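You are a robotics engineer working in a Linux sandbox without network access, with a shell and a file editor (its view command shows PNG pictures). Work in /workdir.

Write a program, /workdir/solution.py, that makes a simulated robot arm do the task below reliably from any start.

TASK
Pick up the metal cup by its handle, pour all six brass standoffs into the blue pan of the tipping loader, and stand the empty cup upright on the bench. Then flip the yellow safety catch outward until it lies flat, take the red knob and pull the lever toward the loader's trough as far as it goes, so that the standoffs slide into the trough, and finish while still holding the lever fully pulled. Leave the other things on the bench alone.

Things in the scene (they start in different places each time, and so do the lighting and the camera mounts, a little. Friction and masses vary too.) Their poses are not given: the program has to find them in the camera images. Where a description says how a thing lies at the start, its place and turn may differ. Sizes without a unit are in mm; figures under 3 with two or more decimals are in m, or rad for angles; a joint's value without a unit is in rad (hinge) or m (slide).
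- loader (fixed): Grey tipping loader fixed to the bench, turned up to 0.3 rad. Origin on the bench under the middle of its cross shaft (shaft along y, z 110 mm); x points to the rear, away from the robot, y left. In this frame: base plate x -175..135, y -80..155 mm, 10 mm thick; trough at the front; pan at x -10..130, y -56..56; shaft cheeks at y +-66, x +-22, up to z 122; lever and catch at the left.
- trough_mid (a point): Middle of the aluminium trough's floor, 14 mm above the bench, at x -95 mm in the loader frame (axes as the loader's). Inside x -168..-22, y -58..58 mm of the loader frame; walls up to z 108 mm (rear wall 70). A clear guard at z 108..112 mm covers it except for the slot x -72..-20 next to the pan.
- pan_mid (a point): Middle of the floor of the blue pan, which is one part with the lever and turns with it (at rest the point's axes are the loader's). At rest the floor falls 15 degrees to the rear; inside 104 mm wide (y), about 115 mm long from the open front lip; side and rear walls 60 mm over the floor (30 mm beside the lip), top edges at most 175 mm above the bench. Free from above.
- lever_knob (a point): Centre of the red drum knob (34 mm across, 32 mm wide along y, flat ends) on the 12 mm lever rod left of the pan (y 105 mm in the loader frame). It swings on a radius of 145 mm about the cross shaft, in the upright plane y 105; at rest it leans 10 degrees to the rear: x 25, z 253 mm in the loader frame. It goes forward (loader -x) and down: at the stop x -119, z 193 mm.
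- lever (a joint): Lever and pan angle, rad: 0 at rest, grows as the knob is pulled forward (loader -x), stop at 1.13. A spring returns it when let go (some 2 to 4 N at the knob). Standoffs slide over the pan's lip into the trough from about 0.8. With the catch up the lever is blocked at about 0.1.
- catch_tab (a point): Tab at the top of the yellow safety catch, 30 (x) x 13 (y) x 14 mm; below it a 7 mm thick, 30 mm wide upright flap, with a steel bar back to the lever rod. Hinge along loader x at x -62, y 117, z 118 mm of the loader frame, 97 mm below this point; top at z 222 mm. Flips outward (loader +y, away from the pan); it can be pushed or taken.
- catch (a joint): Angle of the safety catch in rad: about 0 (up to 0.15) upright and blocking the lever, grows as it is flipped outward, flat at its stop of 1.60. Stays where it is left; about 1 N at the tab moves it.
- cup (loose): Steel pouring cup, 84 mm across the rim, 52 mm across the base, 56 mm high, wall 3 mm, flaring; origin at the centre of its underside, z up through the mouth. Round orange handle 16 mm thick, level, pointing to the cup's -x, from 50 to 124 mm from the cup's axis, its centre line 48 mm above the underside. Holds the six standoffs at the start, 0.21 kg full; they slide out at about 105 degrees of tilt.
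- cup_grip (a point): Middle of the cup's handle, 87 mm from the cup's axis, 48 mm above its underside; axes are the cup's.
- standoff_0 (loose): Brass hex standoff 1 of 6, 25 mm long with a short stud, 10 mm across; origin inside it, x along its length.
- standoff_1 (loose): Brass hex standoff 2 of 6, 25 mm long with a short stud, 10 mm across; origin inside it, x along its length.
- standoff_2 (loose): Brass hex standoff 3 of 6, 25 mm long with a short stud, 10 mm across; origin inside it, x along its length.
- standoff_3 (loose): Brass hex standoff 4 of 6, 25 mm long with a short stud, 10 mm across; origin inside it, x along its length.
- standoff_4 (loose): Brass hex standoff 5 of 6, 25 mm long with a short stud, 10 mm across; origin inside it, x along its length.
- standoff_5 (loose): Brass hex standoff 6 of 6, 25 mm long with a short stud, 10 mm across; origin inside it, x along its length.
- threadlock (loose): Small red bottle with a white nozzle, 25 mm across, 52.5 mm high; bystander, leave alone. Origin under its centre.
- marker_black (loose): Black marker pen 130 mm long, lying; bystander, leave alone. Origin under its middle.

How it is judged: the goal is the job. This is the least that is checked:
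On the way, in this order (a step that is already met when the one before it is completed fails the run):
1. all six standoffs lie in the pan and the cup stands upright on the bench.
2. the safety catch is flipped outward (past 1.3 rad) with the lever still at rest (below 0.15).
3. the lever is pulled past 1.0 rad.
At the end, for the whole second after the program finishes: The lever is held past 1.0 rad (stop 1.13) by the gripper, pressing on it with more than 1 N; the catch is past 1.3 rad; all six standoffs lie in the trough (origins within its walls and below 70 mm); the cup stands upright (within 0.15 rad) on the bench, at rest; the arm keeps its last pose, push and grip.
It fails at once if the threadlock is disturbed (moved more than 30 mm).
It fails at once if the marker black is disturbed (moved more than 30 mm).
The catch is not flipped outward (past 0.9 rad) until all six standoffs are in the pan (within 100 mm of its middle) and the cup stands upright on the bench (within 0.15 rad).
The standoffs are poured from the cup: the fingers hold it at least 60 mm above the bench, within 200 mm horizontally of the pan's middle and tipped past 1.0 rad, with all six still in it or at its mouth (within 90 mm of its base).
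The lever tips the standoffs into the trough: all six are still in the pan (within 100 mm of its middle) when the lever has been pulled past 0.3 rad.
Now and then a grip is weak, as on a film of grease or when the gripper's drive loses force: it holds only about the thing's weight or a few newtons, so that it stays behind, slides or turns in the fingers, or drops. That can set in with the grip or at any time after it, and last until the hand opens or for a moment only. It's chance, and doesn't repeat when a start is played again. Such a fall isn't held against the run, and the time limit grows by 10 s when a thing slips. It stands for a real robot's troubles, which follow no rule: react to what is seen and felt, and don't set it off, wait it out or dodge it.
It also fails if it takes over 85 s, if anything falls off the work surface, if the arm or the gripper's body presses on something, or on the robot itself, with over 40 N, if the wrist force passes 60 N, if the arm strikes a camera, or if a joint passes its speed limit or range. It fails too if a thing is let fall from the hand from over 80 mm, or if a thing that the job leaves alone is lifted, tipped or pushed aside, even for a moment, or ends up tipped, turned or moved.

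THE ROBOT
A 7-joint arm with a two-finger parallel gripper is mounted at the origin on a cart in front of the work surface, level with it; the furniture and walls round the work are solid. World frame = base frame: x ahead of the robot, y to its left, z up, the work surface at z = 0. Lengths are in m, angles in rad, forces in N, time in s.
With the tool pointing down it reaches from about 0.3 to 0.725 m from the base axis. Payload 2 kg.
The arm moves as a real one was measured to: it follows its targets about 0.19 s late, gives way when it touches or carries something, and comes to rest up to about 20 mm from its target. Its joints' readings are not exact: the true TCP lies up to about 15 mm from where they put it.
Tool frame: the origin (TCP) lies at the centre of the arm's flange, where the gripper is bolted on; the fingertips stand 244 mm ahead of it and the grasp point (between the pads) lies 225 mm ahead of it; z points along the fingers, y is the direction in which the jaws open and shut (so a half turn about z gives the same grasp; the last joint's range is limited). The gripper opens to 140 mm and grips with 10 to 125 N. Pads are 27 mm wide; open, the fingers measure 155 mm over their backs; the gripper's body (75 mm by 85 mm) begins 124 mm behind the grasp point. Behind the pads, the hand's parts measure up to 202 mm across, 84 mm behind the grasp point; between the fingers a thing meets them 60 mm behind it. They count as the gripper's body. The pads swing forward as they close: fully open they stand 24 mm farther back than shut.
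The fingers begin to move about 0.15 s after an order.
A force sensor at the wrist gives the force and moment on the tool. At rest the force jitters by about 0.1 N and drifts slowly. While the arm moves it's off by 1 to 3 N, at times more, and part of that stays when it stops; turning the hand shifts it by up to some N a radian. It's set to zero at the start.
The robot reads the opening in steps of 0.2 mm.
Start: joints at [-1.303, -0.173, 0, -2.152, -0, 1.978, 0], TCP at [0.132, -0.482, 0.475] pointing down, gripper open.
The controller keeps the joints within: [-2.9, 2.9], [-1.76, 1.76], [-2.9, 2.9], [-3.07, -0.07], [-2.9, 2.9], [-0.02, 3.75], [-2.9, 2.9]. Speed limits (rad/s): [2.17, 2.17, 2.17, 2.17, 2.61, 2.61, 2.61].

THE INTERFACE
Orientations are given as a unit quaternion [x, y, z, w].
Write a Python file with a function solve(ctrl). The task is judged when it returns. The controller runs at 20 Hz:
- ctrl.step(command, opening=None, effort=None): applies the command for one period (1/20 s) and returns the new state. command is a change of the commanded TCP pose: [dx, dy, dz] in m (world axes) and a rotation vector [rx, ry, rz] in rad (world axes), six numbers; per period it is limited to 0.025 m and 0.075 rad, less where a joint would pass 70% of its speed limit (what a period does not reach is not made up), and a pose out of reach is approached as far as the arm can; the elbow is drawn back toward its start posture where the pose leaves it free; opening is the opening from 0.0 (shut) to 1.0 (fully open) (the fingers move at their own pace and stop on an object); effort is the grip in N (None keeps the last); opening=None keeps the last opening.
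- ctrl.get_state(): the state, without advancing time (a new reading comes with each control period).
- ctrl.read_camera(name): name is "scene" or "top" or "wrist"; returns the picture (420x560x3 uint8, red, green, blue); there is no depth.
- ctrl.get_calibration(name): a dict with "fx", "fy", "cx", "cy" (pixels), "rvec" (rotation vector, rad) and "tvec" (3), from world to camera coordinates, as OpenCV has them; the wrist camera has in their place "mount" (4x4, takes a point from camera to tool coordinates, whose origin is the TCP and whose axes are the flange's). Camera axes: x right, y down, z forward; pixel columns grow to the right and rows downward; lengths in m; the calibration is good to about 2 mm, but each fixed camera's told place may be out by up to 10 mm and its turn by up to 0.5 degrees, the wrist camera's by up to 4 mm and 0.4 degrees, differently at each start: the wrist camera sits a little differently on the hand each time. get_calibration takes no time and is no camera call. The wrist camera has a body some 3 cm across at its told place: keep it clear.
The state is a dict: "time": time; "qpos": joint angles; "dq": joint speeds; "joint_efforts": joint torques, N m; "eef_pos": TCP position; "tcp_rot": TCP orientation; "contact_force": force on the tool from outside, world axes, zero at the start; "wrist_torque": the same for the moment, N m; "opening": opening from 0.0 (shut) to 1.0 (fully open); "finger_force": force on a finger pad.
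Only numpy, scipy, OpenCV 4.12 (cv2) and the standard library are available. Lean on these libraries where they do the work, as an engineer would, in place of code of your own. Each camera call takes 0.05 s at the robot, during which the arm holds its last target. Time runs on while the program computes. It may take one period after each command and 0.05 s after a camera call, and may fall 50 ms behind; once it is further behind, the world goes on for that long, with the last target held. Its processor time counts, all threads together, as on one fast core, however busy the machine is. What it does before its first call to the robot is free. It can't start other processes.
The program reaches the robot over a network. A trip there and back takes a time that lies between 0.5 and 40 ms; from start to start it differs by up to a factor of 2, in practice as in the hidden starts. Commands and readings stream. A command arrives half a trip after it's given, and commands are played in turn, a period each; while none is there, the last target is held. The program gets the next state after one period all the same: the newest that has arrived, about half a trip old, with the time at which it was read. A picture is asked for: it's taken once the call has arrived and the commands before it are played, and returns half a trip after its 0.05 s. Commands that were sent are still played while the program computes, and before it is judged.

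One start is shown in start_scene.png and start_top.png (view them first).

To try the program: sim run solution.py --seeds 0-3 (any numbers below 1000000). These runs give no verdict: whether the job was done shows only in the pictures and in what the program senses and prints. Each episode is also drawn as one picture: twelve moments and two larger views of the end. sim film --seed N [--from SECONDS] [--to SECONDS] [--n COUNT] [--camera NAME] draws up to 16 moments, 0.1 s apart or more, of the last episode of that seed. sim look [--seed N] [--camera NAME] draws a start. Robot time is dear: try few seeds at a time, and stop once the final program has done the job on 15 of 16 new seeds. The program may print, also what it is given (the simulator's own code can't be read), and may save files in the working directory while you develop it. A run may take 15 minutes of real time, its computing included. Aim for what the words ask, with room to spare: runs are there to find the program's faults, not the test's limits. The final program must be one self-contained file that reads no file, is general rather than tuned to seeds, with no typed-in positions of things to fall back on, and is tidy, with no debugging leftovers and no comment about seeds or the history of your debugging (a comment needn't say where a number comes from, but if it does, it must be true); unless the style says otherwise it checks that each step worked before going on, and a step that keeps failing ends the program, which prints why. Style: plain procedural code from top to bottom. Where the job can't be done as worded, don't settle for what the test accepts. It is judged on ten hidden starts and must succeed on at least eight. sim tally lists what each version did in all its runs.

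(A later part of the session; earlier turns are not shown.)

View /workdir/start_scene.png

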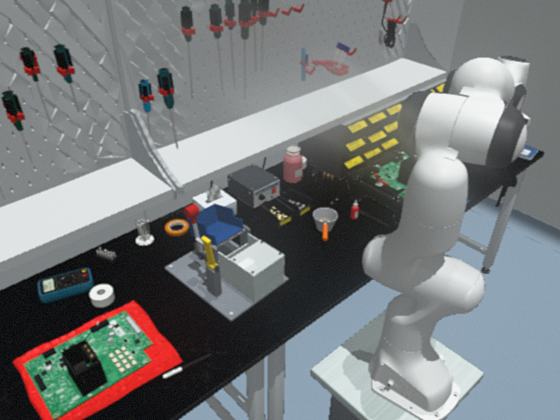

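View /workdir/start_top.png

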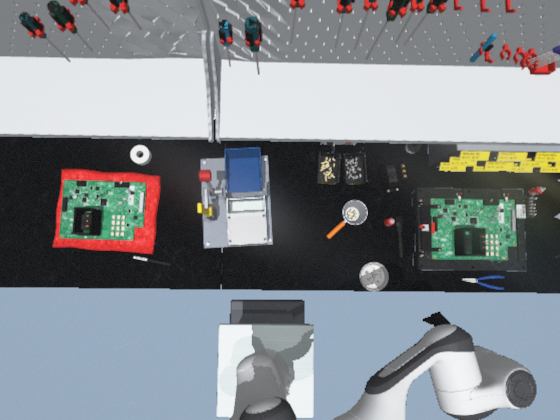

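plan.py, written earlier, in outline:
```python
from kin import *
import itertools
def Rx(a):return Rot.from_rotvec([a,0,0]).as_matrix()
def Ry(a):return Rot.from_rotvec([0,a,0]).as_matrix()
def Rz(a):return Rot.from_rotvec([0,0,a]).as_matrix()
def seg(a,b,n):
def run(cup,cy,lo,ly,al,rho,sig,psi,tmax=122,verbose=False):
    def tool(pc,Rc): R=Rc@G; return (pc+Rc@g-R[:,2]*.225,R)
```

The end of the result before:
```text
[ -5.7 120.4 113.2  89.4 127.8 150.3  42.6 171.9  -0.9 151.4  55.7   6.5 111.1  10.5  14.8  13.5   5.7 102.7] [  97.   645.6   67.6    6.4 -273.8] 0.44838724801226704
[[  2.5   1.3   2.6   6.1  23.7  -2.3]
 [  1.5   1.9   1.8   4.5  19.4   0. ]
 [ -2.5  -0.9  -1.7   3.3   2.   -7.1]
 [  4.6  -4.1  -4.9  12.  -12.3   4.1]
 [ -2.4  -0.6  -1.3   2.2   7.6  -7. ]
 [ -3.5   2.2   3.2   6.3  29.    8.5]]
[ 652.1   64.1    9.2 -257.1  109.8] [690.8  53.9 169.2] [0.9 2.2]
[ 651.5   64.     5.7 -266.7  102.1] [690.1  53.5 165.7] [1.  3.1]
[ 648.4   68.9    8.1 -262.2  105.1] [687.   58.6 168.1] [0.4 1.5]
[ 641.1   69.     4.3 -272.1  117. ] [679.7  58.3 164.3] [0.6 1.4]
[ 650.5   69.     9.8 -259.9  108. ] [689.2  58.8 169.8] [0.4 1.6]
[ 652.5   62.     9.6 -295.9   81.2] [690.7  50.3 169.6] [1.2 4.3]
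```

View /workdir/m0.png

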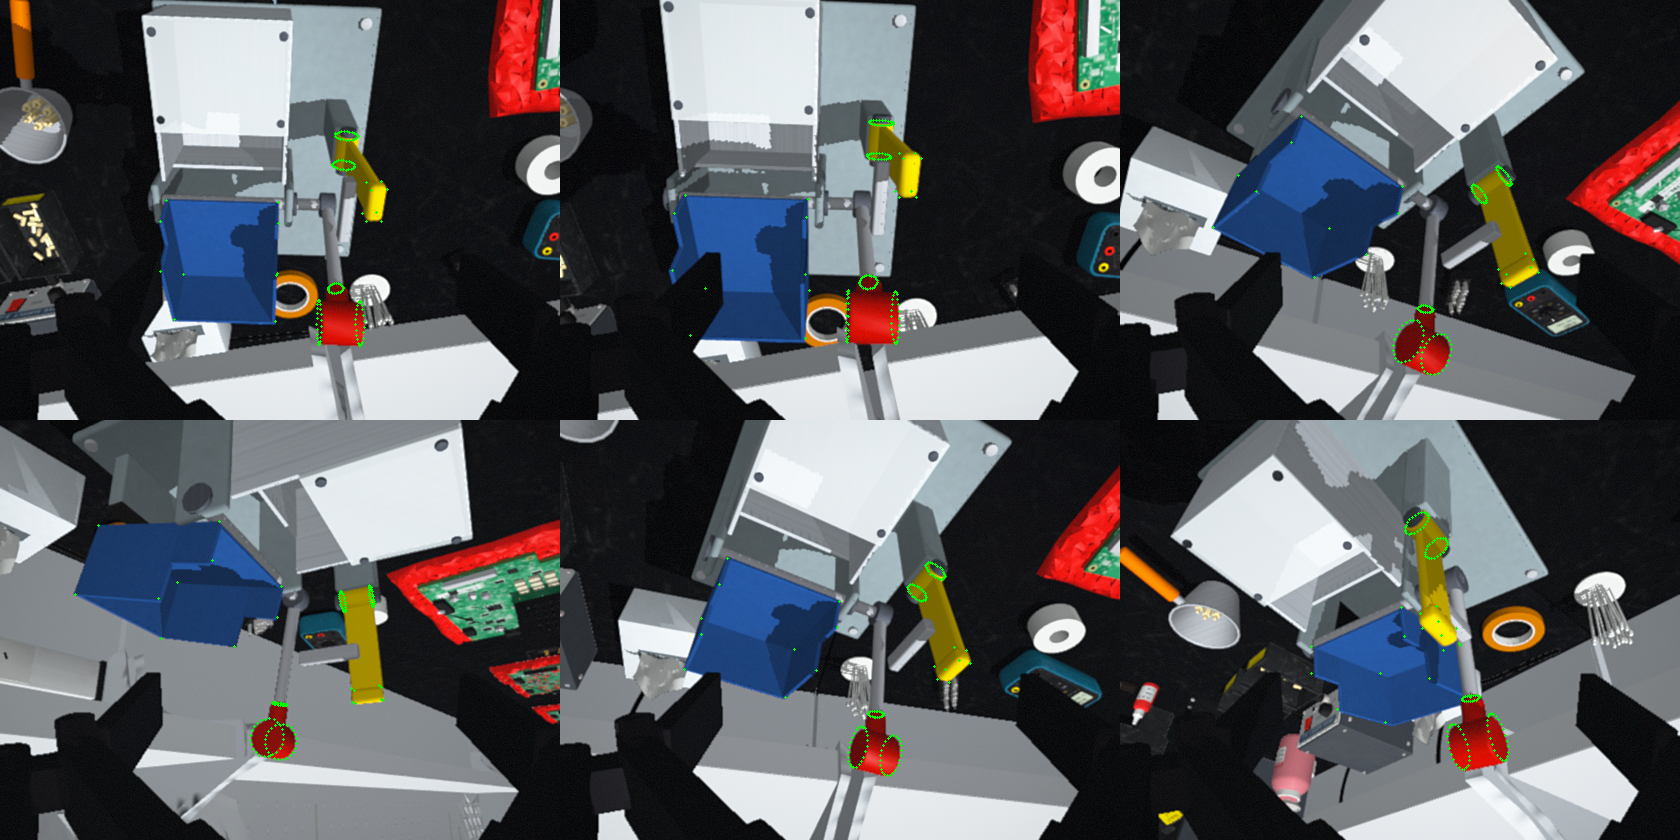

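```bash
cd /workdir; cat >> fitm.py <<'E'
from scipy.ndimage import map_coordinates
Ts=[]
for i,(T,S,_) in enumerate(V):
    d=x[23+6*i:29+6*i];T2=T.copy();T2[:3,3]+=d[:3]/1e3-[0,0,x[21]];T2[:3,:3]=Rot.from_rotvec(d[3:]/1e3).as_matrix()@T[:3,:3];Ts.append(T2)
print('knob',place(np.array([.025,.105,.253]),x[19:23])*1e3)
xs=np.arange(.68,.76,.001);zs=np.arange(.2,.30,.001);out=[]
for i,ys in((0,(.06,.13)),(2,(.2,.3)),(3,(.22,.3)),(4,(.2,.28)),(5,(.18,.22))):
    g=V[i][2].mean(2);X,Z,Y=np.meshgrid(xs,zs[::-1],np.linspace(*ys,12))
    uv=proj(Ts[i],np.c_[X.ravel(),Y.ravel(),Z.ravel()]);o=np.median(map_coordinates(g,uv.T[::-1],order=1).reshape(X.shape),2)
    out.append(o)
ed=[np.clip(np.hypot(*np.gradient(o))*25,0,255) for o in out]
cv2.imwrite('m1.png',cv2.resize(np.vstack([np.hstack(out),np.hstack(ed[:4]+[np.mean(ed,0)*2])]),None,fx=4,fy=4,interpolation=0))
cv2.imwrite('m0.png',np.hstack([cv2.resize(V[i][2][220:420,180:400,::-1],None,fx=2.5,fy=2.5) for i in (2,3,4)]))
E
python3 fitm.py | tail -1
```

View /workdir/m1.png

View /workdir/m0.png

```text
knob [698.1 161.9 259.4]
[ WARN:0@1.090] global loadsave.cpp:1063 imwrite_ Unsupported depth image for selected encoder is fallbacked to CV_8U.
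```

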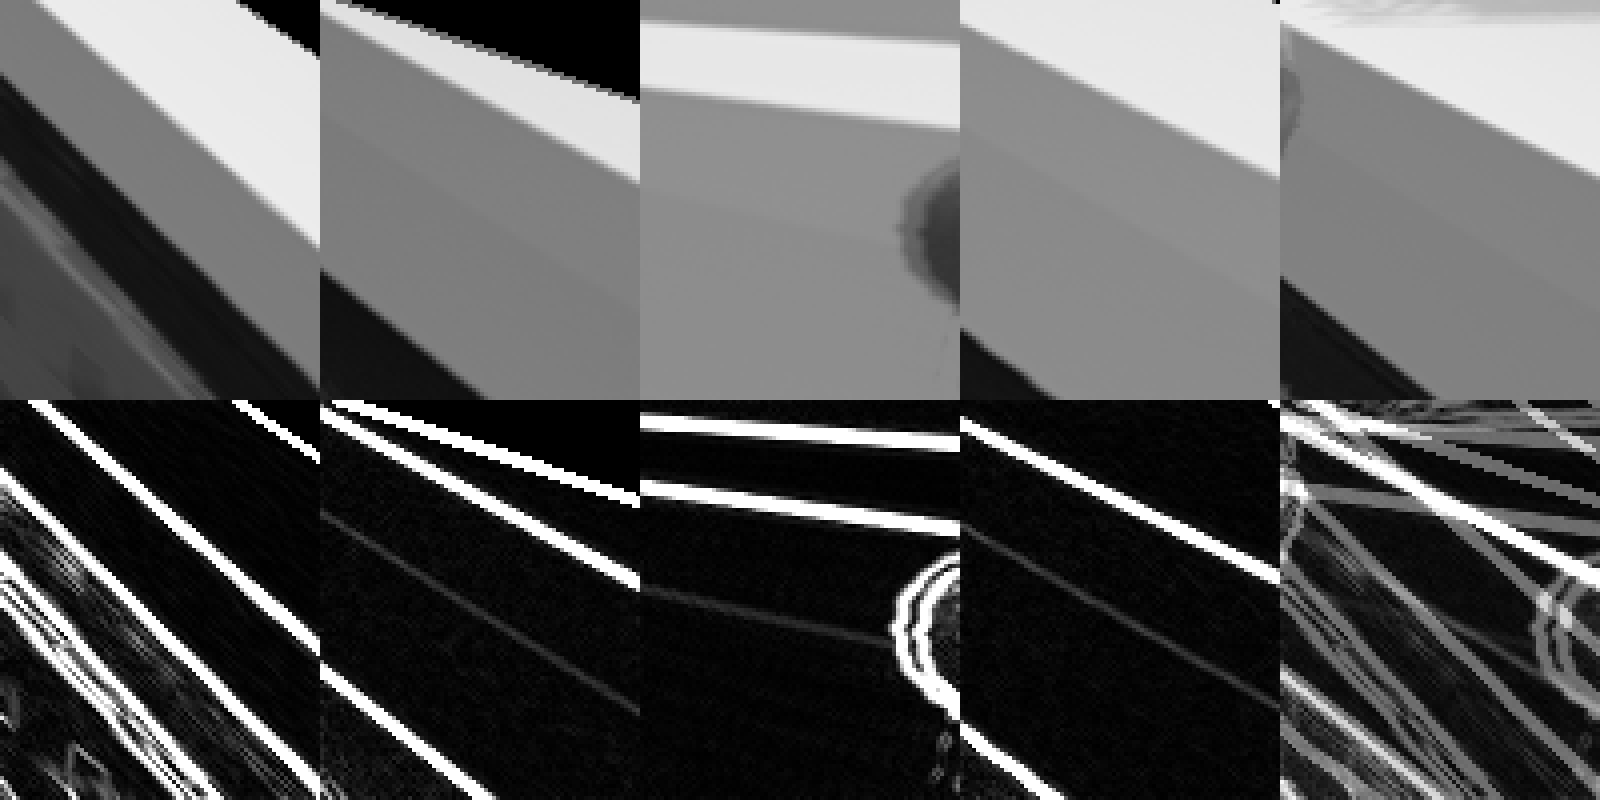

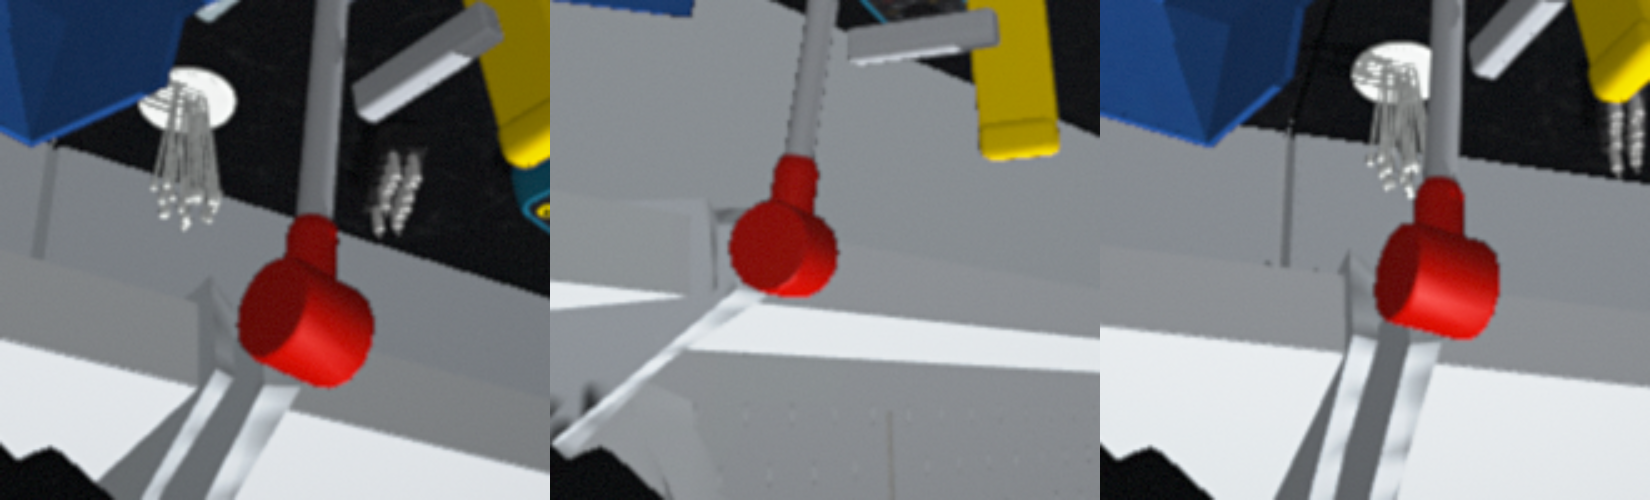

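```bash
cd /workdir; cat > plan3.py <<'E'
from plan import *
from scipy.spatial import cKDTree
np.set_printoptions(linewidth=200,suppress=True,precision=1)
a=np.linspace(0,2*np.pi,60)
CUP=np.vstack([np.c_[r*np.cos(a),r*np.sin(a),z+0*a] for z,r in zip(np.linspace(0,56,15),np.linspace(26,42,15))]+[np.c_[-t+0*a,8*np.cos(a),48+8*np.sin(a)] for t in range(44,125,5)])
def line(p,q,n=60): return np.linspace(p,q,n)
top=[(-6,120),(-1,151),(33,142),(43,172),(128,150)]
PAN=np.vstack([line([p[0],y,p[1]],[q[0],y,q[1]]) for p,q in zip(top,top[1:]) for y in(-56,-52,52,56)]+[line([128,-56,150],[128,56,150]),line([-6,-56,123],[-6,56,123])])
LEV=np.vstack([np.c_[25+17*np.cos(a),89+0*a,253+17*np.sin(a)],line([0,99,110],[25,99,253])]+[line([x,110,118],[x,110,222]) for x in(-77,-47)]+[line([-62,100,188],[5,100,188])])
TR=np.vstack([line([-170,y,112],[-20,y,112]) for y in np.linspace(-60,60,13)]+[line([-22,y,122],[22,y,122]) for y in(-70,66)])
trees=[cKDTree(P) for P in(PAN,LEV,TR)]
HAND=np.array([[x,s*y,z] for s in(-1,1) for x,y,z in [(sx*w,y,z) for sx in(-1,0,1) for w,y,z in((13.5,16,19),(13.5,20,-20),(15,35,-50),(19,55,-70),(19,70,-84),(19,70,-130),(37,42,-124),(37,42,-200))]])
def chk(ly,gap,psi,sig,keys,al=rad(12),rho=rad(18)):
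    G=Rx(-rho)@Ry(-al)@DOWN;az=-np.pi/2+psi-ly;lip=np.array([42*np.cos(sig),-42*np.sin(sig),56]);K=np.array(keys);out=[]
    for t in np.arange(K[0,0],K[-1,0]+1,5):
        tg=np.array([np.interp(t,K[:,0],K[:,i]) for i in(1,2,3)]);Rc=Rz(az)@Ry(rad(t))@Rz(sig)
        o=[t]
        for P in(CUP,HAND@G.T+[-80,0,48]):
            P=(P-lip)@Rc.T+tg;W=P@Rz(ly).T
            o+=[tr.query(P)[0].min() for tr in trees]+[np.hypot(np.maximum(gap-W[:,0],0),np.maximum(np.maximum(W[:,2]-273,247-W[:,2]),0)).min()]
        out.append(o)
    return np.array(out)
if __name__=='__main__':
  for ly in(-.3,0,.3):
    print(ly);print(chk(ly,66,0,rad(65),[(70,10,0,200),(90,28,-2,173),(105,34,2,162),(125,36,8,158)]))
E
python3 plan3.py
cat > plan4.py <<'E'
from plan import *
np.set_printoptions(linewidth=200,suppress=True,precision=2)
for lo in((.47,-.02),(.47,.17),(.55,0),(.62,0),(.65,.17)):
  for ly in(-.3,.3):
    pit=np.interp(lo[0],[.5,.63],[0,.5]);R=Rz(ly)@Ry(-pit)@DOWN;T=fk(Q0)[-1];P=[(T[:3,3],T[:3,:3])]
    k=lambda t:(np.r_[lo,0]+Rz(ly)@np.array([.145*np.sin(.1745-t),.105,.11+.145*np.cos(.1745-t)])-R[:,2]*.225,R)
    P+=seg(P[0],k(0),40);P+=[k(t) for t in np.linspace(0,1.25,30)];q=Q0;Q=[]
    for p,R in P:q=ik(q,p,R,.05,2);Q.append(q)
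    Q=np.array(Q);print(lo,ly,np.minimum(Q-LO,HI-Q).min(0))
for lo in((.47,-.02),(.47,.17),(.65,0),(.65,.17)):
    print(lo,run((.474,-.198),-.42,lo,0,rad(12),rad(18),rad(65),0,125,True))
E
python3 plan4.py
```

```text
-0.3
[[ 70.   41.8  15.5  74.6  15.1 115.8  84.2 129.2 109. ]
 [ 75.   36.7  17.9  73.   12.2 111.3  83.5 125.2 104.9]
 [ 80.   31.9  21.9  71.5  10.  107.1  84.  121.1 100.7]
 [ 85.   27.4  26.6  70.    8.8  96.8  85.7 114.8  94. ]
 [ 90.   23.2  32.   68.3   9.4  86.1  88.7 102.7  81.8]
 [ 95.   22.1  35.6  68.6  10.1  78.2  91.9  93.2  73.6]
 [100.   21.1  39.6  67.5  11.7  70.6  95.6  83.6  66.7]
 [105.   20.2  44.1  65.4  14.2  63.   99.8  74.3  62.3]
 [110.   21.9  47.4  64.8  16.1  57.6 104.4  66.9  61.4]
 [115.   23.2  50.2  64.1  15.1  52.3 109.1  59.4  60.4]
 [120.   24.4  52.4  63.3  13.8  47.1 114.   51.9  61.2]
 [125.   25.7  54.1  62.5  12.9  42.1 118.9  44.3  61.4]]
0
[[ 70.   33.7  13.1  74.3  14.7 106.8  62.8 127.8 108.6]
 [ 75.   29.5  17.9  72.7  11.5 102.   63.  124.1 104.1]
 [ 80.   25.5  23.2  71.1   8.9  97.4  64.4 120.6  99.6]
 [ 85.   21.7  29.   69.5   7.6  92.9  67.1 115.8  92.8]
 [ 90.   18.4  35.   67.9   7.8  88.6  71.  101.7  80.3]
 [ 95.   18.2  39.4  68.4   9.2  81.5  75.2  90.9  72.2]
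 [100.   18.2  43.9  66.9  10.9  73.4  79.8  80.   65.5]
 [105.   18.1  48.2  64.5  13.7  65.9  84.7  69.2  61.4]
 [110.   20.3  49.8  63.8  15.8  61.3  90.1  61.3  60.8]
 [115.   22.4  51.7  63.   15.1  57.3  95.5  53.6  60.3]
 [120.   24.2  53.8  62.2  14.1  52.4 100.9  46.4  61.5]
 [125.   25.9  55.1  61.3  13.4  47.8 106.4  40.   62.1]]
0.3
[[ 70.   26.4  13.6  74.7  15.1  99.2  40.8 121.7 109. ]
 [ 75.   23.6  17.5  73.4  12.   94.3  42.  117.8 104.6]
 [ 80.   21.   21.8  72.4   9.4  89.4  44.7 114.  100.1]
 [ 85.   18.5  26.6  71.2   8.1  84.4  48.5 110.1  93.3]
 [ 90.   16.4  31.8  69.8   8.4  79.6  53.5 100.4  80.9]
 [ 95.   17.1  35.   69.7   9.8  78.   58.4  88.4  73.2]
 [100.   17.5  38.4  67.3  11.9  76.2  63.5  76.2  67. ]
 [105.   17.8  41.9  64.8  15.   74.3  68.8  63.8  63.5]
 [110.   20.2  44.5  64.   17.3  74.1  74.6  53.8  63.4]
 [115.   22.4  46.9  63.1  17.3  71.   80.3  43.7  63.4]
 [120.   24.2  49.2  62.2  16.6  67.2  83.6  33.5  65. ]
 [125.   25.8  51.5  61.1  16.3  63.9  86.3  23.3  66.1]]
(0.47, -0.02) -0.3 [1.6  1.21 2.33 0.49 2.7  1.61 2.44]
(0.47, -0.02) 0.3 [1.6  1.03 2.4  0.28 2.68 1.68 2.59]
(0.47, 0.17) -0.3 [1.6  1.03 2.07 0.49 2.58 1.59 1.98]
(0.47, 0.17) 0.3 [1.6  0.93 2.1  0.43 2.56 1.61 2.7 ]
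(0.55, 0) -0.3 [1.6  1.2  2.27 0.55 2.69 1.37 2.26]
(0.55, 0) 0.3 [1.6  1.13 2.39 0.3  2.63 1.39 2.58]
(0.62, 0) -0.3 [1.6  1.18 2.15 0.5  2.47 1.08 1.93]
(0.62, 0) 0.3 [1.6  1.15 2.43 0.22 2.48 0.98 2.39]
(0.65, 0.17) -0.3 [1.6  1.06 1.8  0.42 2.03 1.31 1.45]
(0.65, 0.17) 0.3 [1.6  1.02 2.13 0.38 2.48 0.85 2.62]
[[-0.67 -0.15  0.42 -2.76 -0.7   2.7   0.76]
 [-0.19 -0.23 -0.24 -2.35  0.68  1.78 -0.24]
 [-0.71  0.68 -0.12 -1.88  1.06  0.92 -0.67]]
(0.47, -0.02) [ 1.6   1.08  2.43  0.3   1.84  0.94  2.14  0.24  0.16  0.3  -0.  ]
[[-0.67 -0.15  0.42 -2.76 -0.7   2.7   0.76]
 [ 0.15 -0.36 -0.1  -2.52  0.86  2.09  0.01]
 [-0.3   0.46 -0.21 -2.3   1.29  1.11 -0.79]]
(0.47, 0.17) [ 1.6   1.16  2.43  0.3   1.61  1.05  2.11  0.24  0.16  0.3  -0.  ]
[[-0.67 -0.15  0.42 -2.76 -0.7   2.7   0.76]
 [-0.26  0.25 -0.03 -1.79  0.77  1.77 -0.12]
 [-0.67  0.99  0.08 -1.35  1.3   1.05 -0.32]]
(0.65, 0) [ 1.6   0.77  2.43  0.3   1.6   1.05  2.14  0.06  0.16  0.3  -0.  ]
[[-0.67 -0.15  0.42 -2.76 -0.7   2.7   0.76]
 [-0.03  0.17  0.05 -1.92  0.85  2.01  0.04]
 [-0.41  0.77  0.06 -1.74  1.45  1.23 -0.48]]
(0.65, 0.17) [ 1.6   0.99  2.43  0.3   1.45  1.05  2.14  0.06  0.16  0.3  -0.  ]
```

```bash
cd /workdir; mkdir -p rec; cat > solution.py <<'E'
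"""Pour the standoffs into the loader's pan, stand the cup down, open the catch, pull the lever.

Poses are 4x4 matrices in the base frame. The "hand" pose has the tool's axes and its origin at
the grasp point. Things are found by fitting the outlines of their coloured parts to the pictures.
"""
import cv2
import numpy as np
from scipy.optimize import least_squares
from scipy.spatial.transform import Rotation

# Robot
PERIOD = 0.05
LAG_STEPS = 5                 # periods by which the arm trails its target
GRASP_DEPTH = 0.225           # flange to grasp point
TIP_DEPTH = 0.019             # grasp point to fingertips
STROKE = 0.140
SPEED, TURN_SPEED = 0.22, 0.7

# Cup
GRIP_RADIUS, HANDLE_HEIGHT = 0.080, 0.048
GRIP_PITCH, GRIP_LEAN = np.radians(12), np.radians(18)
POUR_SIDE = np.radians(65)    # the pouring lip lies this far to the right of the cup's x axis
# Tilt in degrees, then the lip in the loader frame: x (from the pouring point), y and z.
POUR_PATH = np.array([[65, -0.030, -0.004, 0.205], [90, -0.008, -0.002, 0.170],
                      [105, -0.002, 0.002, 0.159], [122, 0.0, 0.008, 0.155]])

# Loader
SHAFT_HEIGHT, LEVER_LENGTH, LEVER_Y = 0.110, 0.145, 0.105
LEVER_LEAN, LEVER_STOP = np.radians(10), 1.13
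CATCH_HINGE, CATCH_STOP = (-0.062, 0.117, 0.118), 1.60
SHELF_HEIGHT = 0.273          # top of the shelf that overhangs the back of the bench

HSV_RANGES = {
    "blue": [((102, 120, 45), (120, 255, 255))],
    "red": [((0, 120, 50), (4, 255, 255)), ((172, 120, 50), (180, 255, 255))],
    "yellow": [((21, 130, 60), (34, 255, 255))],
    "orange": [((7, 140, 80), (21, 255, 255))],
    "brass": [((14, 45, 70), (34, 190, 255))],
}
ANGLES = np.linspace(0, 2 * np.pi, 24, endpoint=False)
CIRCLE = np.c_[np.cos(ANGLES), np.sin(ANGLES)]


# ---------------------------------------------------------------- geometry

def shift(x=0.0, y=0.0, z=0.0):
    pose = np.eye(4)
    pose[:3, 3] = x, y, z
    return pose


def turn(x=0.0, y=0.0, z=0.0):
    """Pose turned by the rotation vector (x, y, z)."""
    pose = np.eye(4)
    pose[:3, :3] = cv2.Rodrigues(np.array([x, y, z], float))[0]
    return pose


def rotation_between(start, end):
    return Rotation.from_matrix(end[:3, :3] @ start[:3, :3].T).as_rotvec()


def apply(pose, points):
    return np.asarray(points) @ pose[:3, :3].T + pose[:3, 3]


def heading(pose):
    return np.arctan2(pose[1, 0], pose[0, 0])


def pointing_down(pitch):
    """Tool axes with the jaws along y and the fingers pitched from straight down toward +x."""
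    return turn(y=-pitch) @ turn(x=np.pi)


def ring(radius, axis, centre):
    return np.insert(radius * CIRCLE, axis, 0.0, axis=1) + centre


def box(xs, ys, zs):
    return np.array([(x, y, z) for x in xs for y in ys for z in zs])


def knob_centre(lever):
    return np.array([LEVER_LENGTH * np.sin(LEVER_LEAN - lever), LEVER_Y,
                     SHAFT_HEIGHT + LEVER_LENGTH * np.cos(LEVER_LEAN - lever)])


# Points whose convex hull is the part's outline: pan and knob in the loader frame with the lever
# at rest, the catch about its hinge, the handle in the cup's frame.
PAN = np.array([(x, y, z) for y in (-0.056, 0.056) for x, z in
                ((-0.006, 0.120), (0.113, 0.089), (0.128, 0.150), (0.043, 0.172), (-0.001, 0.151))])
DRUM = np.vstack([ring(0.017, 1, knob_centre(0) + (0, y, 0)) for y in (-0.016, 0.016)])
KNOB = np.vstack([DRUM, ring(0.0065, 2, (0.0193, LEVER_Y, 0.2193))])
CATCH = np.vstack([box((-0.014, 0.014), (-0.006, 0.006), (0.090, 0.103)),
                   ring(0.010, 0, (-0.015, 0, 0)), ring(0.010, 0, (0.015, 0, 0))])
HANDLE = np.vstack([ring(0.008, 0, (x, 0, HANDLE_HEIGHT)) for x in (-0.124, -0.050)])


# ---------------------------------------------------------------- vision

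def take_view(arm, name):
    """A picture in HSV together with the pose and the intrinsics of its camera."""
    picture = arm["ctrl"].read_camera(name)
    calibration = arm["ctrl"].get_calibration(name)
    if name == "wrist":
        arm["state"] = arm["ctrl"].get_state()
        pose = hand_pose(arm) @ shift(z=-GRASP_DEPTH) @ calibration["mount"]
    else:
        pose = np.linalg.inv(shift(*calibration["tvec"]) @ turn(*calibration["rvec"]))
    return {"hsv": cv2.cvtColor(picture, cv2.COLOR_RGB2HSV), "pose": pose,
            "focal": np.array([calibration["fx"], calibration["fy"]]),
            "centre": np.array([calibration["cx"], calibration["cy"]])}


def project(view, points):
    local = (points - view["pose"][:3, 3]) @ view["pose"][:3, :3]
    return local[:, :2] / np.maximum(local[:, 2:], 0.01) * view["focal"] + view["centre"]


def back_project(view, pixels, height):
    """Where the pixels' rays meet the level plane at this height."""
    rays = np.c_[(pixels - view["centre"]) / view["focal"], np.ones(len(pixels))]
    rays = rays @ view["pose"][:3, :3].T
    origin = view["pose"][:3, 3]
    return origin + rays * (height - origin[2]) / rays[:, 2:]


def colour_mask(view, colour):
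    return sum(cv2.inRange(view["hsv"], low, high) for low, high in HSV_RANGES[colour])


def hull_mask(view, points, margin=0.0):
    """Mask of the points' projected hull, grown by a margin in metres."""
    distance = np.linalg.norm(points.mean(axis=0) - view["pose"][:3, 3])
    pixels = project(view, points)[:, None] + CIRCLE * margin * view["focal"] / distance
    mask = np.zeros(view["hsv"].shape[:2], np.uint8)
    cv2.fillConvexPoly(mask, cv2.convexHull(np.round(pixels.reshape(-1, 2)).astype(np.int32)), 255)
    return mask


def blobs(mask, least_area):
    """Pixel coordinates of the mask's blobs, largest first."""
    _, labels, stats, _ = cv2.connectedComponentsWithStats(mask)
    areas = stats[1:, cv2.CC_STAT_AREA]
    return [cv2.findNonZero((labels == i + 1).view(np.uint8))[:, 0].astype(float)
            for i in np.argsort(-areas) if areas[i] >= least_area]


def extents(pixels):
    """How far the pixels reach in each direction of CIRCLE: a description of their outline."""
    return (pixels @ CIRCLE.T).max(axis=0)


def fit_outlines(views, parts, guess, spread, margins):
    """Fit parameters so that parts(parameters), a list of (colour, points), match the views.

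    Each pass looks for the colours within a margin of the last estimate; `spread` says how far the
    guess is trusted. Returns the parameters and the median misfit in pixels, which is infinite if
    a part is in none of the views.
    """
    guess, spread = np.array(guess, float), np.array(spread, float)
    estimate = guess
    for margin in margins:
        seen = []
        for index, (colour, points) in enumerate(parts(estimate)):
            for view in views:
                found = blobs(colour_mask(view, colour) & hull_mask(view, points, margin), 15)
                if found:
                    seen.append((index, view, extents(found[0]) + 0.3))
            if not seen or seen[-1][0] != index:
                return estimate, np.inf

        def misfit(parameters):
            model = parts(parameters)
            errors = [extents(project(view, model[index][1])) - outline for index, view, outline in seen]
            return np.concatenate(errors + [(parameters - guess) / spread])

        result = least_squares(misfit, estimate, loss="soft_l1", x_scale=spread, ftol=1e-3, max_nfev=25)
        estimate = result.x
    return estimate, np.median(np.abs(result.fun[:-len(guess)]))


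def loader_parts(loader, catch):
    return [("blue", apply(loader, PAN)), ("red", apply(loader, KNOB)),
            ("yellow", apply(loader @ shift(*CATCH_HINGE) @ turn(x=-catch), CATCH))]


def fit_loader(view, loader, catch, margins, slack):
    """Refine the loader's pose and the catch's angle. `slack` scales the freedom in height and tilt,
    which takes up the errors of the camera's own pose."""
    def placed(p):
        return loader @ shift(p[0], p[1], p[2] + 0.18) @ turn(*p[3:6]) @ shift(z=-0.18)

    spread = [0.05, 0.05, 0.01 * slack, 0.01 * slack, 0.01 * slack, 0.3, 0.2]
    p, misfit = fit_outlines([view], lambda p: loader_parts(placed(p), p[6]),
                             [0, 0, 0, 0, 0, 0, catch], spread, margins)
    return loader @ shift(*p[:3]) @ turn(z=p[5]), p[6], misfit


def find_loader(top):
    """The loader's pose from the top view, starting from the largest blue thing within reach."""
    for pixels in blobs(colour_mask(top, "blue"), 300):
        x, y, _ = back_project(top, pixels, 0.13).mean(axis=0)
        if x > 0.25 and np.hypot(x, y) < 0.85:
            loader, _, misfit = fit_loader(top, shift(x - 0.055, y), 0.05, (0.06, 0.02, 0.006), 0.05)
            if misfit < 1.5:
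                return loader
    raise RuntimeError("the loader is not to be seen")


def shelf_gap(top, loader):
    """Distance along world x from the loader's origin to the front edge of the white shelf."""
    gaps = np.arange(0.0, 0.35, 0.001)
    points = box(gaps, np.linspace(-0.3, 0.3, 31), [SHELF_HEIGHT]) + (*loader[:2, 3], 0)
    pixels = project(top, points).astype(np.float32).reshape(len(gaps), -1, 2)
    brightness = np.median(cv2.remap(top["hsv"][:, :, 2], pixels, None, cv2.INTER_LINEAR), axis=1)
    return gaps[np.argmax(brightness > 0.75 * brightness.max())]


def cup_pose(p):
    return shift(*p[:3]) @ turn(z=p[3])


def find_cup(top):
    """The cup's pose from the top view: an orange bar with a bright bowl at one end."""
    for pixels in blobs(colour_mask(top, "orange"), 40):
        points = back_project(top, pixels, HANDLE_HEIGHT)[:, :2]
        middle = points.mean(axis=0)
        variances, axes = np.linalg.eigh(np.cov(points.T))
        if np.hypot(*middle) < 0.8 and 0.05 < np.sqrt(12 * variances[1]) < 0.10:
            cups = [cup_pose([*(middle + 0.087 * axis), 0, np.arctan2(axis[1], axis[0])])
                    for axis in (axes[:, 1], -axes[:, 1])]
            return max(cups, key=lambda cup: bowl_brightness(top, cup))
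    raise RuntimeError("the cup is not to be seen")


def bowl_brightness(view, cup):
    mouth = hull_mask(view, apply(cup, ring(0.040, 2, (0, 0, 0.056))))
    return np.percentile(view["hsv"][:, :, 2][mouth > 0], 15)


def fit_cup(view, cup):
    """Refine the pose of the upright cup from its handle."""
    p, misfit = fit_outlines([view], lambda p: [("orange", apply(cup_pose(p), HANDLE))],
                             [*cup[:3, 3], heading(cup)], [0.05, 0.05, 0.006, 0.5], (0.04, 0.008))
    return cup_pose(p), misfit


def brass_area(view, points):
    """Area in mm^2 of the brass seen within the points' hull."""
    count = cv2.countNonZero(colour_mask(view, "brass") & hull_mask(view, points))
    distance = np.linalg.norm(points.mean(axis=0) - view["pose"][:3, 3])
    return count * (1000 * distance / view["focal"][0]) ** 2


# ---------------------------------------------------------------- motion

def hand_pose(arm):
    pose = shift(*arm["state"]["eef_pos"])
    pose[:3, :3] = Rotation.from_quat(arm["state"]["tcp_rot"]).as_matrix()
    return pose @ shift(z=GRASP_DEPTH)


def gap(arm):
    return arm["state"]["opening"] * STROKE


def step(arm, target, servo=True):
    """Command a hand pose for one period. With `servo`, slow motion trims out the arm's offset."""
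    targets = arm["targets"]
    targets.append(target)
    if servo:
        due = targets[-1 - LAG_STEPS]
        speed = np.linalg.norm(target[:3, 3] - targets[-3 - LAG_STEPS][:3, 3]) / (PERIOD * (LAG_STEPS + 2))
        error = due[:3, 3] - hand_pose(arm)[:3, 3]
        arm["trim"] = np.clip(arm["trim"] + 0.12 * error / (1 + (speed / 0.06) ** 2), -0.03, 0.03)
    tcp = shift(*arm["trim"]) @ target @ shift(z=-GRASP_DEPTH)
    change = np.r_[tcp[:3, 3] - arm["tcp"][:3, 3], rotation_between(arm["tcp"], tcp)]
    arm["state"] = arm["ctrl"].step(change, arm["opening"] / STROKE, arm["effort"])
    arm["tcp"] = tcp


def follow(arm, path, seconds, servo=True, until=None):
    """Run smoothly along path(0..1). Returns True if the condition `until` cut it short."""
    for u in np.linspace(0, 1, int(np.ceil(seconds / PERIOD)) + 1)[1:]:
        step(arm, path(u * u * (3 - 2 * u)), servo)
        if until and until():
            return True
    return False


def move(arm, goal, speed=SPEED, servo=True, until=None):
    start = arm["targets"][-1]
    offset, rotation = goal[:3, 3] - start[:3, 3], rotation_between(start, goal)
    flange = (goal - start) @ (0, 0, -GRASP_DEPTH, 1)
    seconds = max(np.linalg.norm(offset) / speed, np.linalg.norm(flange) / SPEED,
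                  np.linalg.norm(rotation) / TURN_SPEED, 0.4)

    def path(u):
        pose = turn(*(u * rotation)) @ start
        pose[:3, 3] = start[:3, 3] + u * offset
        return pose

    return follow(arm, path, seconds, servo, until)


def hold(arm, seconds, servo=False, until=None):
    return follow(arm, lambda u: arm["targets"][-1], seconds, servo, until)


def settle(arm, tolerance=0.002):
    """Wait until the hand is on its target."""
    hold(arm, 0.3, True)
    hold(arm, 1.0, True,
         lambda: np.linalg.norm(hand_pose(arm)[:3, 3] - arm["targets"][-1][:3, 3]) < tolerance)


def rest(arm):
    """Wait until the arm stands still."""
    hold(arm, 0.3)
    hold(arm, 0.6, until=lambda: np.abs(arm["state"]["dq"]).max() < 0.02)


def set_fingers(arm, opening, effort=None):
    arm["opening"] = opening
    arm["effort"] = effort or arm["effort"]


def raised(pose, height):
    return shift(z=height) @ pose


def camera_on(arm, target, distance):
    """Hand pose with the target's axes that puts its origin in the middle of the wrist picture."""
    mount = arm["ctrl"].get_calibration("wrist")["mount"]
    return target @ shift(*-apply(shift(z=-GRASP_DEPTH) @ mount, (0, 0, distance)))


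# ---------------------------------------------------------------- the job

def lever_pitch(loader):
    """The hand leans back from the shelf at a far loader and stands upright at a near one."""
    return np.interp(loader[0, 3], (0.50, 0.63), (0.0, 0.5))


def inspect_loader(arm, loader, catch):
    """Look at the loader with the wrist camera. Returns its pose, the catch's angle and the view."""
    set_fingers(arm, STROKE)
    move(arm, camera_on(arm, loader @ shift(0.01, 0.05, 0.18) @ pointing_down(lever_pitch(loader)), 0.40))
    rest(arm)
    view = take_view(arm, "wrist")
    loader, catch, misfit = fit_loader(view, loader, catch, (0.04, 0.008), 1.0)
    print("loader", loader[:3, 3].round(4), round(heading(loader), 3), round(catch, 2), round(misfit, 2))
    if misfit > 3:
        raise RuntimeError("the loader does not match its model in the wrist picture")
    return loader, catch, view


def handle_grip(cup):
    """The hand leans away from the pouring side, so that it stays above the bench while pouring."""
    return cup @ shift(-GRIP_RADIUS, 0, HANDLE_HEIGHT) @ turn(x=-GRIP_LEAN) @ pointing_down(GRIP_PITCH)


def inspect_cup(arm, cup):
    set_fingers(arm, STROKE)
    move(arm, handle_grip(cup) @ shift(0.02, 0, -0.11))
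    rest(arm)
    view = take_view(arm, "wrist")
    cup, misfit = fit_cup(view, cup)
    brass = brass_area(view, apply(cup, ring(0.040, 2, (0, 0, 0.056))))
    print("cup", cup[:3, 3].round(4), round(heading(cup), 3), round(misfit, 2), round(brass))
    return cup, brass


def take_cup(arm, cup):
    """Close on the handle. Returns the cup's pose in the hand."""
    grip = handle_grip(cup)
    set_fingers(arm, 0.050, 80)
    move(arm, grip @ shift(z=-0.05))
    move(arm, grip, 0.07)
    settle(arm)
    set_fingers(arm, 0.0)
    hold(arm, 0.8)
    in_hand = np.linalg.inv(hand_pose(arm)) @ cup
    print("grip", gap(arm), arm["state"]["finger_force"], apply(in_hand, (-GRIP_RADIUS, 0, HANDLE_HEIGHT)))
    return shift(y=-apply(in_hand, (-GRIP_RADIUS, 0, HANDLE_HEIGHT))[1]) @ in_hand


def pouring_pose(loader, pour_x, tilt):
    """The cup, tipped to the right by `tilt` degrees, with its lip on POUR_PATH."""
    lip = [np.interp(tilt, POUR_PATH[:, 0], POUR_PATH[:, i]) for i in (1, 2, 3)]
    return (shift(*apply(loader @ shift(x=pour_x), lip)) @ turn(z=-np.pi / 2) @ turn(y=np.radians(tilt))
            @ shift(-0.042, 0, -0.056) @ turn(z=POUR_SIDE))


def pour(arm, cup, in_hand, loader, shelf):
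    to_hand = np.linalg.inv(in_hand)
    pour_x = min(0.055, shelf - 0.032)
    first, last = POUR_PATH[[0, -1], 0]
    lifted = raised(arm["targets"][-1], 0.16)
    move(arm, raised(arm["targets"][-1], 0.02), servo=False)
    rest(arm)
    take_view(arm, "wrist")
    move(arm, lifted)
    aside = shift(-0.02, -0.04, 0.01) @ pouring_pose(loader, pour_x, first) @ to_hand
    move(arm, aside)
    move(arm, pouring_pose(loader, pour_x, first) @ to_hand)
    settle(arm)
    rest(arm)
    take_view(arm, "wrist"), take_view(arm, "scene"), take_view(arm, "top")
    follow(arm, lambda u: pouring_pose(loader, pour_x, first + u * (last - first)) @ to_hand, 2.6)
    hold(arm, 0.8, True)
    take_view(arm, "wrist"), take_view(arm, "scene"), take_view(arm, "top")
    follow(arm, lambda u: pouring_pose(loader, pour_x, last + u * (first - last)) @ to_hand, 2.0)
    move(arm, aside)
    move(arm, lifted)


def stand_cup(arm, cup, in_hand):
    down = cup @ np.linalg.inv(in_hand)
    move(arm, raised(down, 0.02))
    settle(arm)
    take_view(arm, "wrist")
    start = arm["state"]["contact_force"][2]
    print("touch", move(arm, raised(down, -0.010), 0.025, False, lambda: arm["state"]["contact_force"][2] - start > 2.5))
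    print((hand_pose(arm) - down)[:3, 3])
    set_fingers(arm, 0.050)
    hold(arm, 0.6)
    move(arm, down @ shift(z=-0.06))


def open_catch(arm, loader, catch):
    """Sweep the catch outward and down with the shut fingertips."""
    def pushing(angle):
        tip = apply(shift(*CATCH_HINGE) @ turn(x=-angle), (0, -0.004, 0.088)) - (0, 0.0075 * np.cos(angle), 0)
        return loader @ shift(*tip) @ pointing_down(lever_pitch(loader) / 4) @ shift(z=-TIP_DEPTH)

    first, last = catch - 0.2, CATCH_STOP + 0.05
    set_fingers(arm, 0.0, 40)
    move(arm, raised(pushing(first), 0.07))
    move(arm, pushing(first), 0.08)
    settle(arm, 0.003)
    start = arm["state"]["contact_force"].copy()
    print("catch stop", follow(arm, lambda u: pushing(first + u * (last - first)), 2.8, True,
           lambda: np.linalg.norm(arm["state"]["contact_force"] - start) > 10))
    hold(arm, 0.4)
    move(arm, raised(arm["targets"][-1], 0.16))


def pull_lever(arm, loader, shelf):
    room = shelf - (loader[:3, :3] @ knob_centre(0))[0]
    short = np.interp(room, (0.02, 0.05), (0.012, 0.0))

    def holding(lever):
        return (loader @ shift(*knob_centre(lever)) @ pointing_down(lever_pitch(loader))
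                @ shift(-short / 2, 0, -short))

    set_fingers(arm, 0.060, 25)
    move(arm, holding(0) @ shift(z=-0.06))
    move(arm, holding(0), 0.07)
    settle(arm)
    take_view(arm, "wrist")
    set_fingers(arm, 0.0)
    hold(arm, 0.7)
    print("knob", gap(arm), arm["state"]["finger_force"])
    start = arm["state"]["contact_force"].copy()
    follow(arm, lambda u: holding(u * (LEVER_STOP + 0.1)), 3.5, False,
           lambda: np.linalg.norm(arm["state"]["contact_force"] - start) > 20)
    hold(arm, 1.0)
    print(arm["state"]["contact_force"] - start, gap(arm))
    take_view(arm, "wrist"), take_view(arm, "scene"), take_view(arm, "top")


def solve(ctrl):
    arm = {"ctrl": ctrl, "state": ctrl.get_state(), "trim": np.zeros(3), "opening": STROKE, "effort": 40}
    arm["targets"] = [hand_pose(arm)] * (LAG_STEPS + 2)
    arm["tcp"] = hand_pose(arm) @ shift(z=-GRASP_DEPTH)
    try:
        top = take_view(arm, "top")
        loader, cup = find_loader(top), find_cup(top)
        shelf = shelf_gap(top, loader)
        print("top", loader[:2, 3], heading(loader), shelf, cup[:2, 3], heading(cup))
        loader, catch, _ = inspect_loader(arm, loader, 0.05)
        move(arm, raised(handle_grip(cup), 0.25))
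        cup, _ = inspect_cup(arm, cup)
        in_hand = take_cup(arm, cup)
        pour(arm, cup, in_hand, loader, shelf)
        stand_cup(arm, cup, in_hand)
        cup, _ = inspect_cup(arm, cup)
        move(arm, raised(handle_grip(cup), 0.25))
        loader, catch, _ = inspect_loader(arm, loader, catch)
        open_catch(arm, loader, catch)
        loader, catch, _ = inspect_loader(arm, loader, CATCH_STOP)
        pull_lever(arm, loader, shelf)
    except RuntimeError as reason:
        print("Stopped:", reason)
E
cat > wrap.py <<'E'

_solve=solve
def solve(ctrl):
    import pickle,glob,builtins
    D={'cal':{n:ctrl.get_calibration(n) for n in ("scene","top","wrist")},'shots':[],'log':[],'say':[]}
    class W:
        def step(s,c,o=None,e=None):
            r=ctrl.step(c,o,e);D['log'].append((np.array(c),o,e,r));return r
        def get_state(s): return ctrl.get_state()
        def get_calibration(s,n): return ctrl.get_calibration(n)
        def read_camera(s,n):
            im=ctrl.read_camera(n);D['shots'].append((n,im,ctrl.get_state()));return im
    def pr(*a): builtins.print('%.1f'%ctrl.get_state()['time'],*a)
    globals()['print']=pr
    D['s0']=ctrl.get_state()
    try: _solve(W())
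    finally:
        k='%s_%03d'%(int(D['cal']['top']['tvec'][0]*1e8)%10**8,len(glob.glob('rec/*.pkl')))
        builtins.print('rec',k);pickle.dump(D,open(f'rec/{k}.pkl','wb'))
E
cat > t_top.py <<'E'
import pickle,time,numpy as np,solution as S
class C:
    def __init__(s,D): s.D=D
    def read_camera(s,n): return s.D['im'][n]
    def get_calibration(s,n): return s.D['cal'][n]
for s in range(24):
    top=S.take_view({'ctrl':C(pickle.load(open(f'st/s{s}.pkl','rb')))},'top');t=time.time()
    try:
        L=S.find_loader(top);c=S.find_cup(top);g=S.shelf_gap(top,L)
        print(s,L[:3,3].round(3),round(S.heading(L),2),round(S.fit_loader(top,L,.05,(.006,),.05)[2],2),round(g,3),round(g+L[0,3],3),c[:2,3].round(3),round(S.heading(c),2),round(time.time()-t,2))
    except RuntimeError as e: print(s,e)
E
python3 t_top.py
```

```text
0 [ 0.549  0.077 -0.   ] 0.29 0.56 0.17 0.719 [ 0.473 -0.197] -0.41 0.04
1 [0.576 0.2   0.   ] 0.27 0.43 0.002 0.578 [ 0.539 -0.317] -0.16 0.03
2 [ 0.646  0.077 -0.   ] -0.28 0.46 0.078 0.724 [ 0.544 -0.122] -0.43 0.03
3 [0.61  0.145 0.   ] 0.05 0.31 0.104 0.714 [ 0.553 -0.204] -0.42 0.03
4 [ 0.575  0.031 -0.   ] -0.26 0.23 0.13 0.705 [ 0.531 -0.35 ] -0.53 0.03
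5 [ 0.649  0.124 -0.   ] -0.05 0.45 0.063 0.712 [ 0.476 -0.249] 0.31 0.03
6 [ 0.479  0.165 -0.   ] -0.07 0.42 0.017 0.496 [ 0.546 -0.286] -0.23 0.03
7 [0.556 0.086 0.   ] -0.13 0.27 0.159 0.715 [ 0.316 -0.336] -3.14 0.03
8 [ 0.625  0.106 -0.   ] 0.27 0.41 0.089 0.714 [ 0.516 -0.273] -0.51 0.03
9 [ 0.643  0.097 -0.   ] 0.15 0.48 0.082 0.725 [ 0.5   -0.222] 0.18 0.03
10 [ 0.562  0.147 -0.   ] -0.22 0.46 0.151 0.713 [ 0.524 -0.307] 0.07 0.03
11 [0.502 0.098 0.   ] -0.28 0.31 0.199 0.701 [ 0.422 -0.317] -1.01 0.03
12 [0.536 0.041 0.   ] -0.01 0.36 0.178 0.714 [ 0.549 -0.349] -0.34 0.03
13 [ 0.631  0.159 -0.   ] -0.16 0.56 0.091 0.722 [ 0.565 -0.194] -0.9 0.03
14 [ 0.619  0.113 -0.   ] -0.02 0.36 0.092 0.711 [ 0.53  -0.135] -0.69 0.03
15 [ 0.525  0.107 -0.   ] -0.26 0.55 0.189 0.714 [ 0.507 -0.33 ] -0.44 0.03
16 [0.587 0.15  0.   ] -0.08 0.29 0.121 0.708 [ 0.424 -0.25 ] 0.13 0.03
17 [ 0.515  0.03  -0.   ] -0.29 0.72 0.189 0.704 [ 0.455 -0.324] -0.84 0.03
18 [ 0.622  0.081 -0.   ] -0.26 0.44 0.093 0.715 [ 0.506 -0.269] -0.11 0.03
19 [ 0.582  0.11  -0.   ] -0.26 0.6 0.136 0.718 [ 0.516 -0.303] -0.12 0.03
20 [ 0.513 -0.021  0.   ] 0.02 0.38 0.197 0.71 [ 0.562 -0.31 ] 0.14 0.03
21 [0.572 0.09  0.   ] 0.07 0.48 0.153 0.725 [ 0.46  -0.292] -0.72 0.03
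22 [0.593 0.075 0.   ] 0.09 0.25 0.119 0.712 [ 0.544 -0.155] -0.08 0.05
23 [ 0.62  0.06 -0.  ] 0.09 0.48 0.095 0.715 [ 0.49  -0.124] 0.5 0.03
```

```bash
cd /workdir; python3 - <<'E'
s=open('solution.py').read()
s=s.replace('''    gaps = np.arange(0.0, 0.35, 0.001)
''','''    gaps = np.arange(0.0, 0.28, 0.001)
''').replace('''return gaps[np.argmax(brightness > 0.75 * brightness.max())]''','''return gaps[np.flatnonzero(brightness < 0.75 * brightness[-1]).max(initial=0)]''')
s=s.replace("key=lambda cup: bowl_brightness(top, cup))","key=lambda cup: brass_area(top, apply(cup, ring(0.040, 2, (0, 0, 0.03)))))")
open('solution.py','w').write(s)
E
python3 t_top.py | cut -c1-100; cat solution.py wrap.py > dev.py; sim run dev.py --seeds 0
```

```text
0 [ 0.549  0.077 -0.   ] 0.29 0.56 0.169 0.718 [ 0.473 -0.197] -0.41 0.04
1 [0.576 0.2   0.   ] 0.27 0.43 0.129 0.705 [ 0.539 -0.317] -0.16 0.03
2 [ 0.646  0.077 -0.   ] -0.28 0.46 0.077 0.723 [ 0.544 -0.122] -0.43 0.03
3 [0.61  0.145 0.   ] 0.05 0.31 0.103 0.713 [ 0.553 -0.204] -0.42 0.03
4 [ 0.575  0.031 -0.   ] -0.26 0.23 0.129 0.704 [ 0.531 -0.35 ] -0.53 0.03
5 [ 0.649  0.124 -0.   ] -0.05 0.45 0.062 0.711 [ 0.476 -0.249] 0.31 0.04
6 [ 0.479  0.165 -0.   ] -0.07 0.42 0.233 0.712 [ 0.546 -0.286] -0.23 0.03
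7 [0.556 0.086 0.   ] -0.13 0.27 0.158 0.714 [ 0.49  -0.335] 0.0 0.03
8 [ 0.625  0.106 -0.   ] 0.27 0.41 0.088 0.713 [ 0.516 -0.273] -0.51 0.03
9 [ 0.643  0.097 -0.   ] 0.15 0.48 0.081 0.724 [ 0.5   -0.222] 0.18 0.03
10 [ 0.562  0.147 -0.   ] -0.22 0.46 0.15 0.712 [ 0.524 -0.307] 0.07 0.03
11 [0.502 0.098 0.   ] -0.28 0.31 0.198 0.7 [ 0.422 -0.317] -1.01 0.03
12 [0.536 0.041 0.   ] -0.01 0.36 0.177 0.713 [ 0.549 -0.349] -0.34 0.03
13 [ 0.631  0.159 -0.   ] -0.16 0.56 0.09 0.721 [ 0.565 -0.194] -0.9 0.03
14 [ 0.619  0.113 -0.   ] -0.02 0.36 0.091 0.71 [ 0.53  -0.135] -0.69 0.03
15 [ 0.525  0.107 -0.   ] -0.26 0.55 0.188 0.713 [ 0.507 -0.33 ] -0.44 0.03
16 [0.587 0.15  0.   ] -0.08 0.29 0.12 0.707 [ 0.424 -0.25 ] 0.13 0.03
17 [ 0.515  0.03  -0.   ] -0.29 0.72 0.188 0.703 [ 0.455 -0.324] -0.84 0.04
18 [ 0.622  0.081 -0.   ] -0.26 0.44 0.092 0.714 [ 0.506 -0.269] -0.11 0.03
19 [ 0.582  0.11  -0.   ] -0.26 0.6 0.135 0.717 [ 0.516 -0.303] -0.12 0.03
20 [ 0.513 -0.021  0.   ] 0.02 0.38 0.196 0.709 [ 0.562 -0.31 ] 0.14 0.03
21 [0.572 0.09  0.   ] 0.07 0.48 0.152 0.724 [ 0.46  -0.292] -0.72 0.03
22 [0.593 0.075 0.   ] 0.09 0.25 0.118 0.711 [ 0.544 -0.155] -0.08 0.03
23 [ 0.62  0.06 -0.  ] 0.09 0.48 0.094 0.714 [ 0.49  -0.124] 0.5 0.03
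seed 0: ran (45.92 s)
  peaks (forces smoothed over 0.04 s; joint_speed as a share of its limit): {'wrist_N': 10.92, 'joint_speed': 0.37}
  printed:
    0.1 top [0.54945975 0.07727125] 0.2909550684758434 0.169 [ 0.47408073 -0.19647701] -0.40557609256198784
    4.3 loader [0.5499 0.0682 0.0125] 0.277 0.0 0.42
    7.0 cup [ 0.4818 -0.2067  0.0024] -0.427 0.26 436
    9.4 grip 0.015276000000000001 10.361955016851425 [-0.00179148 -0.00201569 -0.0010719 ]
    24.8 touch True
    24.8 [-0.00211237 -0.00232255  0.00662886]
    27.1 cup [ 0.4762 -0.2068  0.0031] -0.424 0.28 0
    30.2 loader [0.5506 0.0688 0.0119] 0.274 0.0 0.41
    34.8 catch stop False
    37.2 loader [0.5512 0.069  0.0115] 0.277 1.6 0.42
    39.9 knob 0.031236000000000003 27.400517463684082
    44.4 [-1.51843384 -2.6367552   7.70433311] 0.031236000000000003
    rec 99021128_000
seed 0 drawn, picture: /workdir/pics/film_29_0.png
1 run
```

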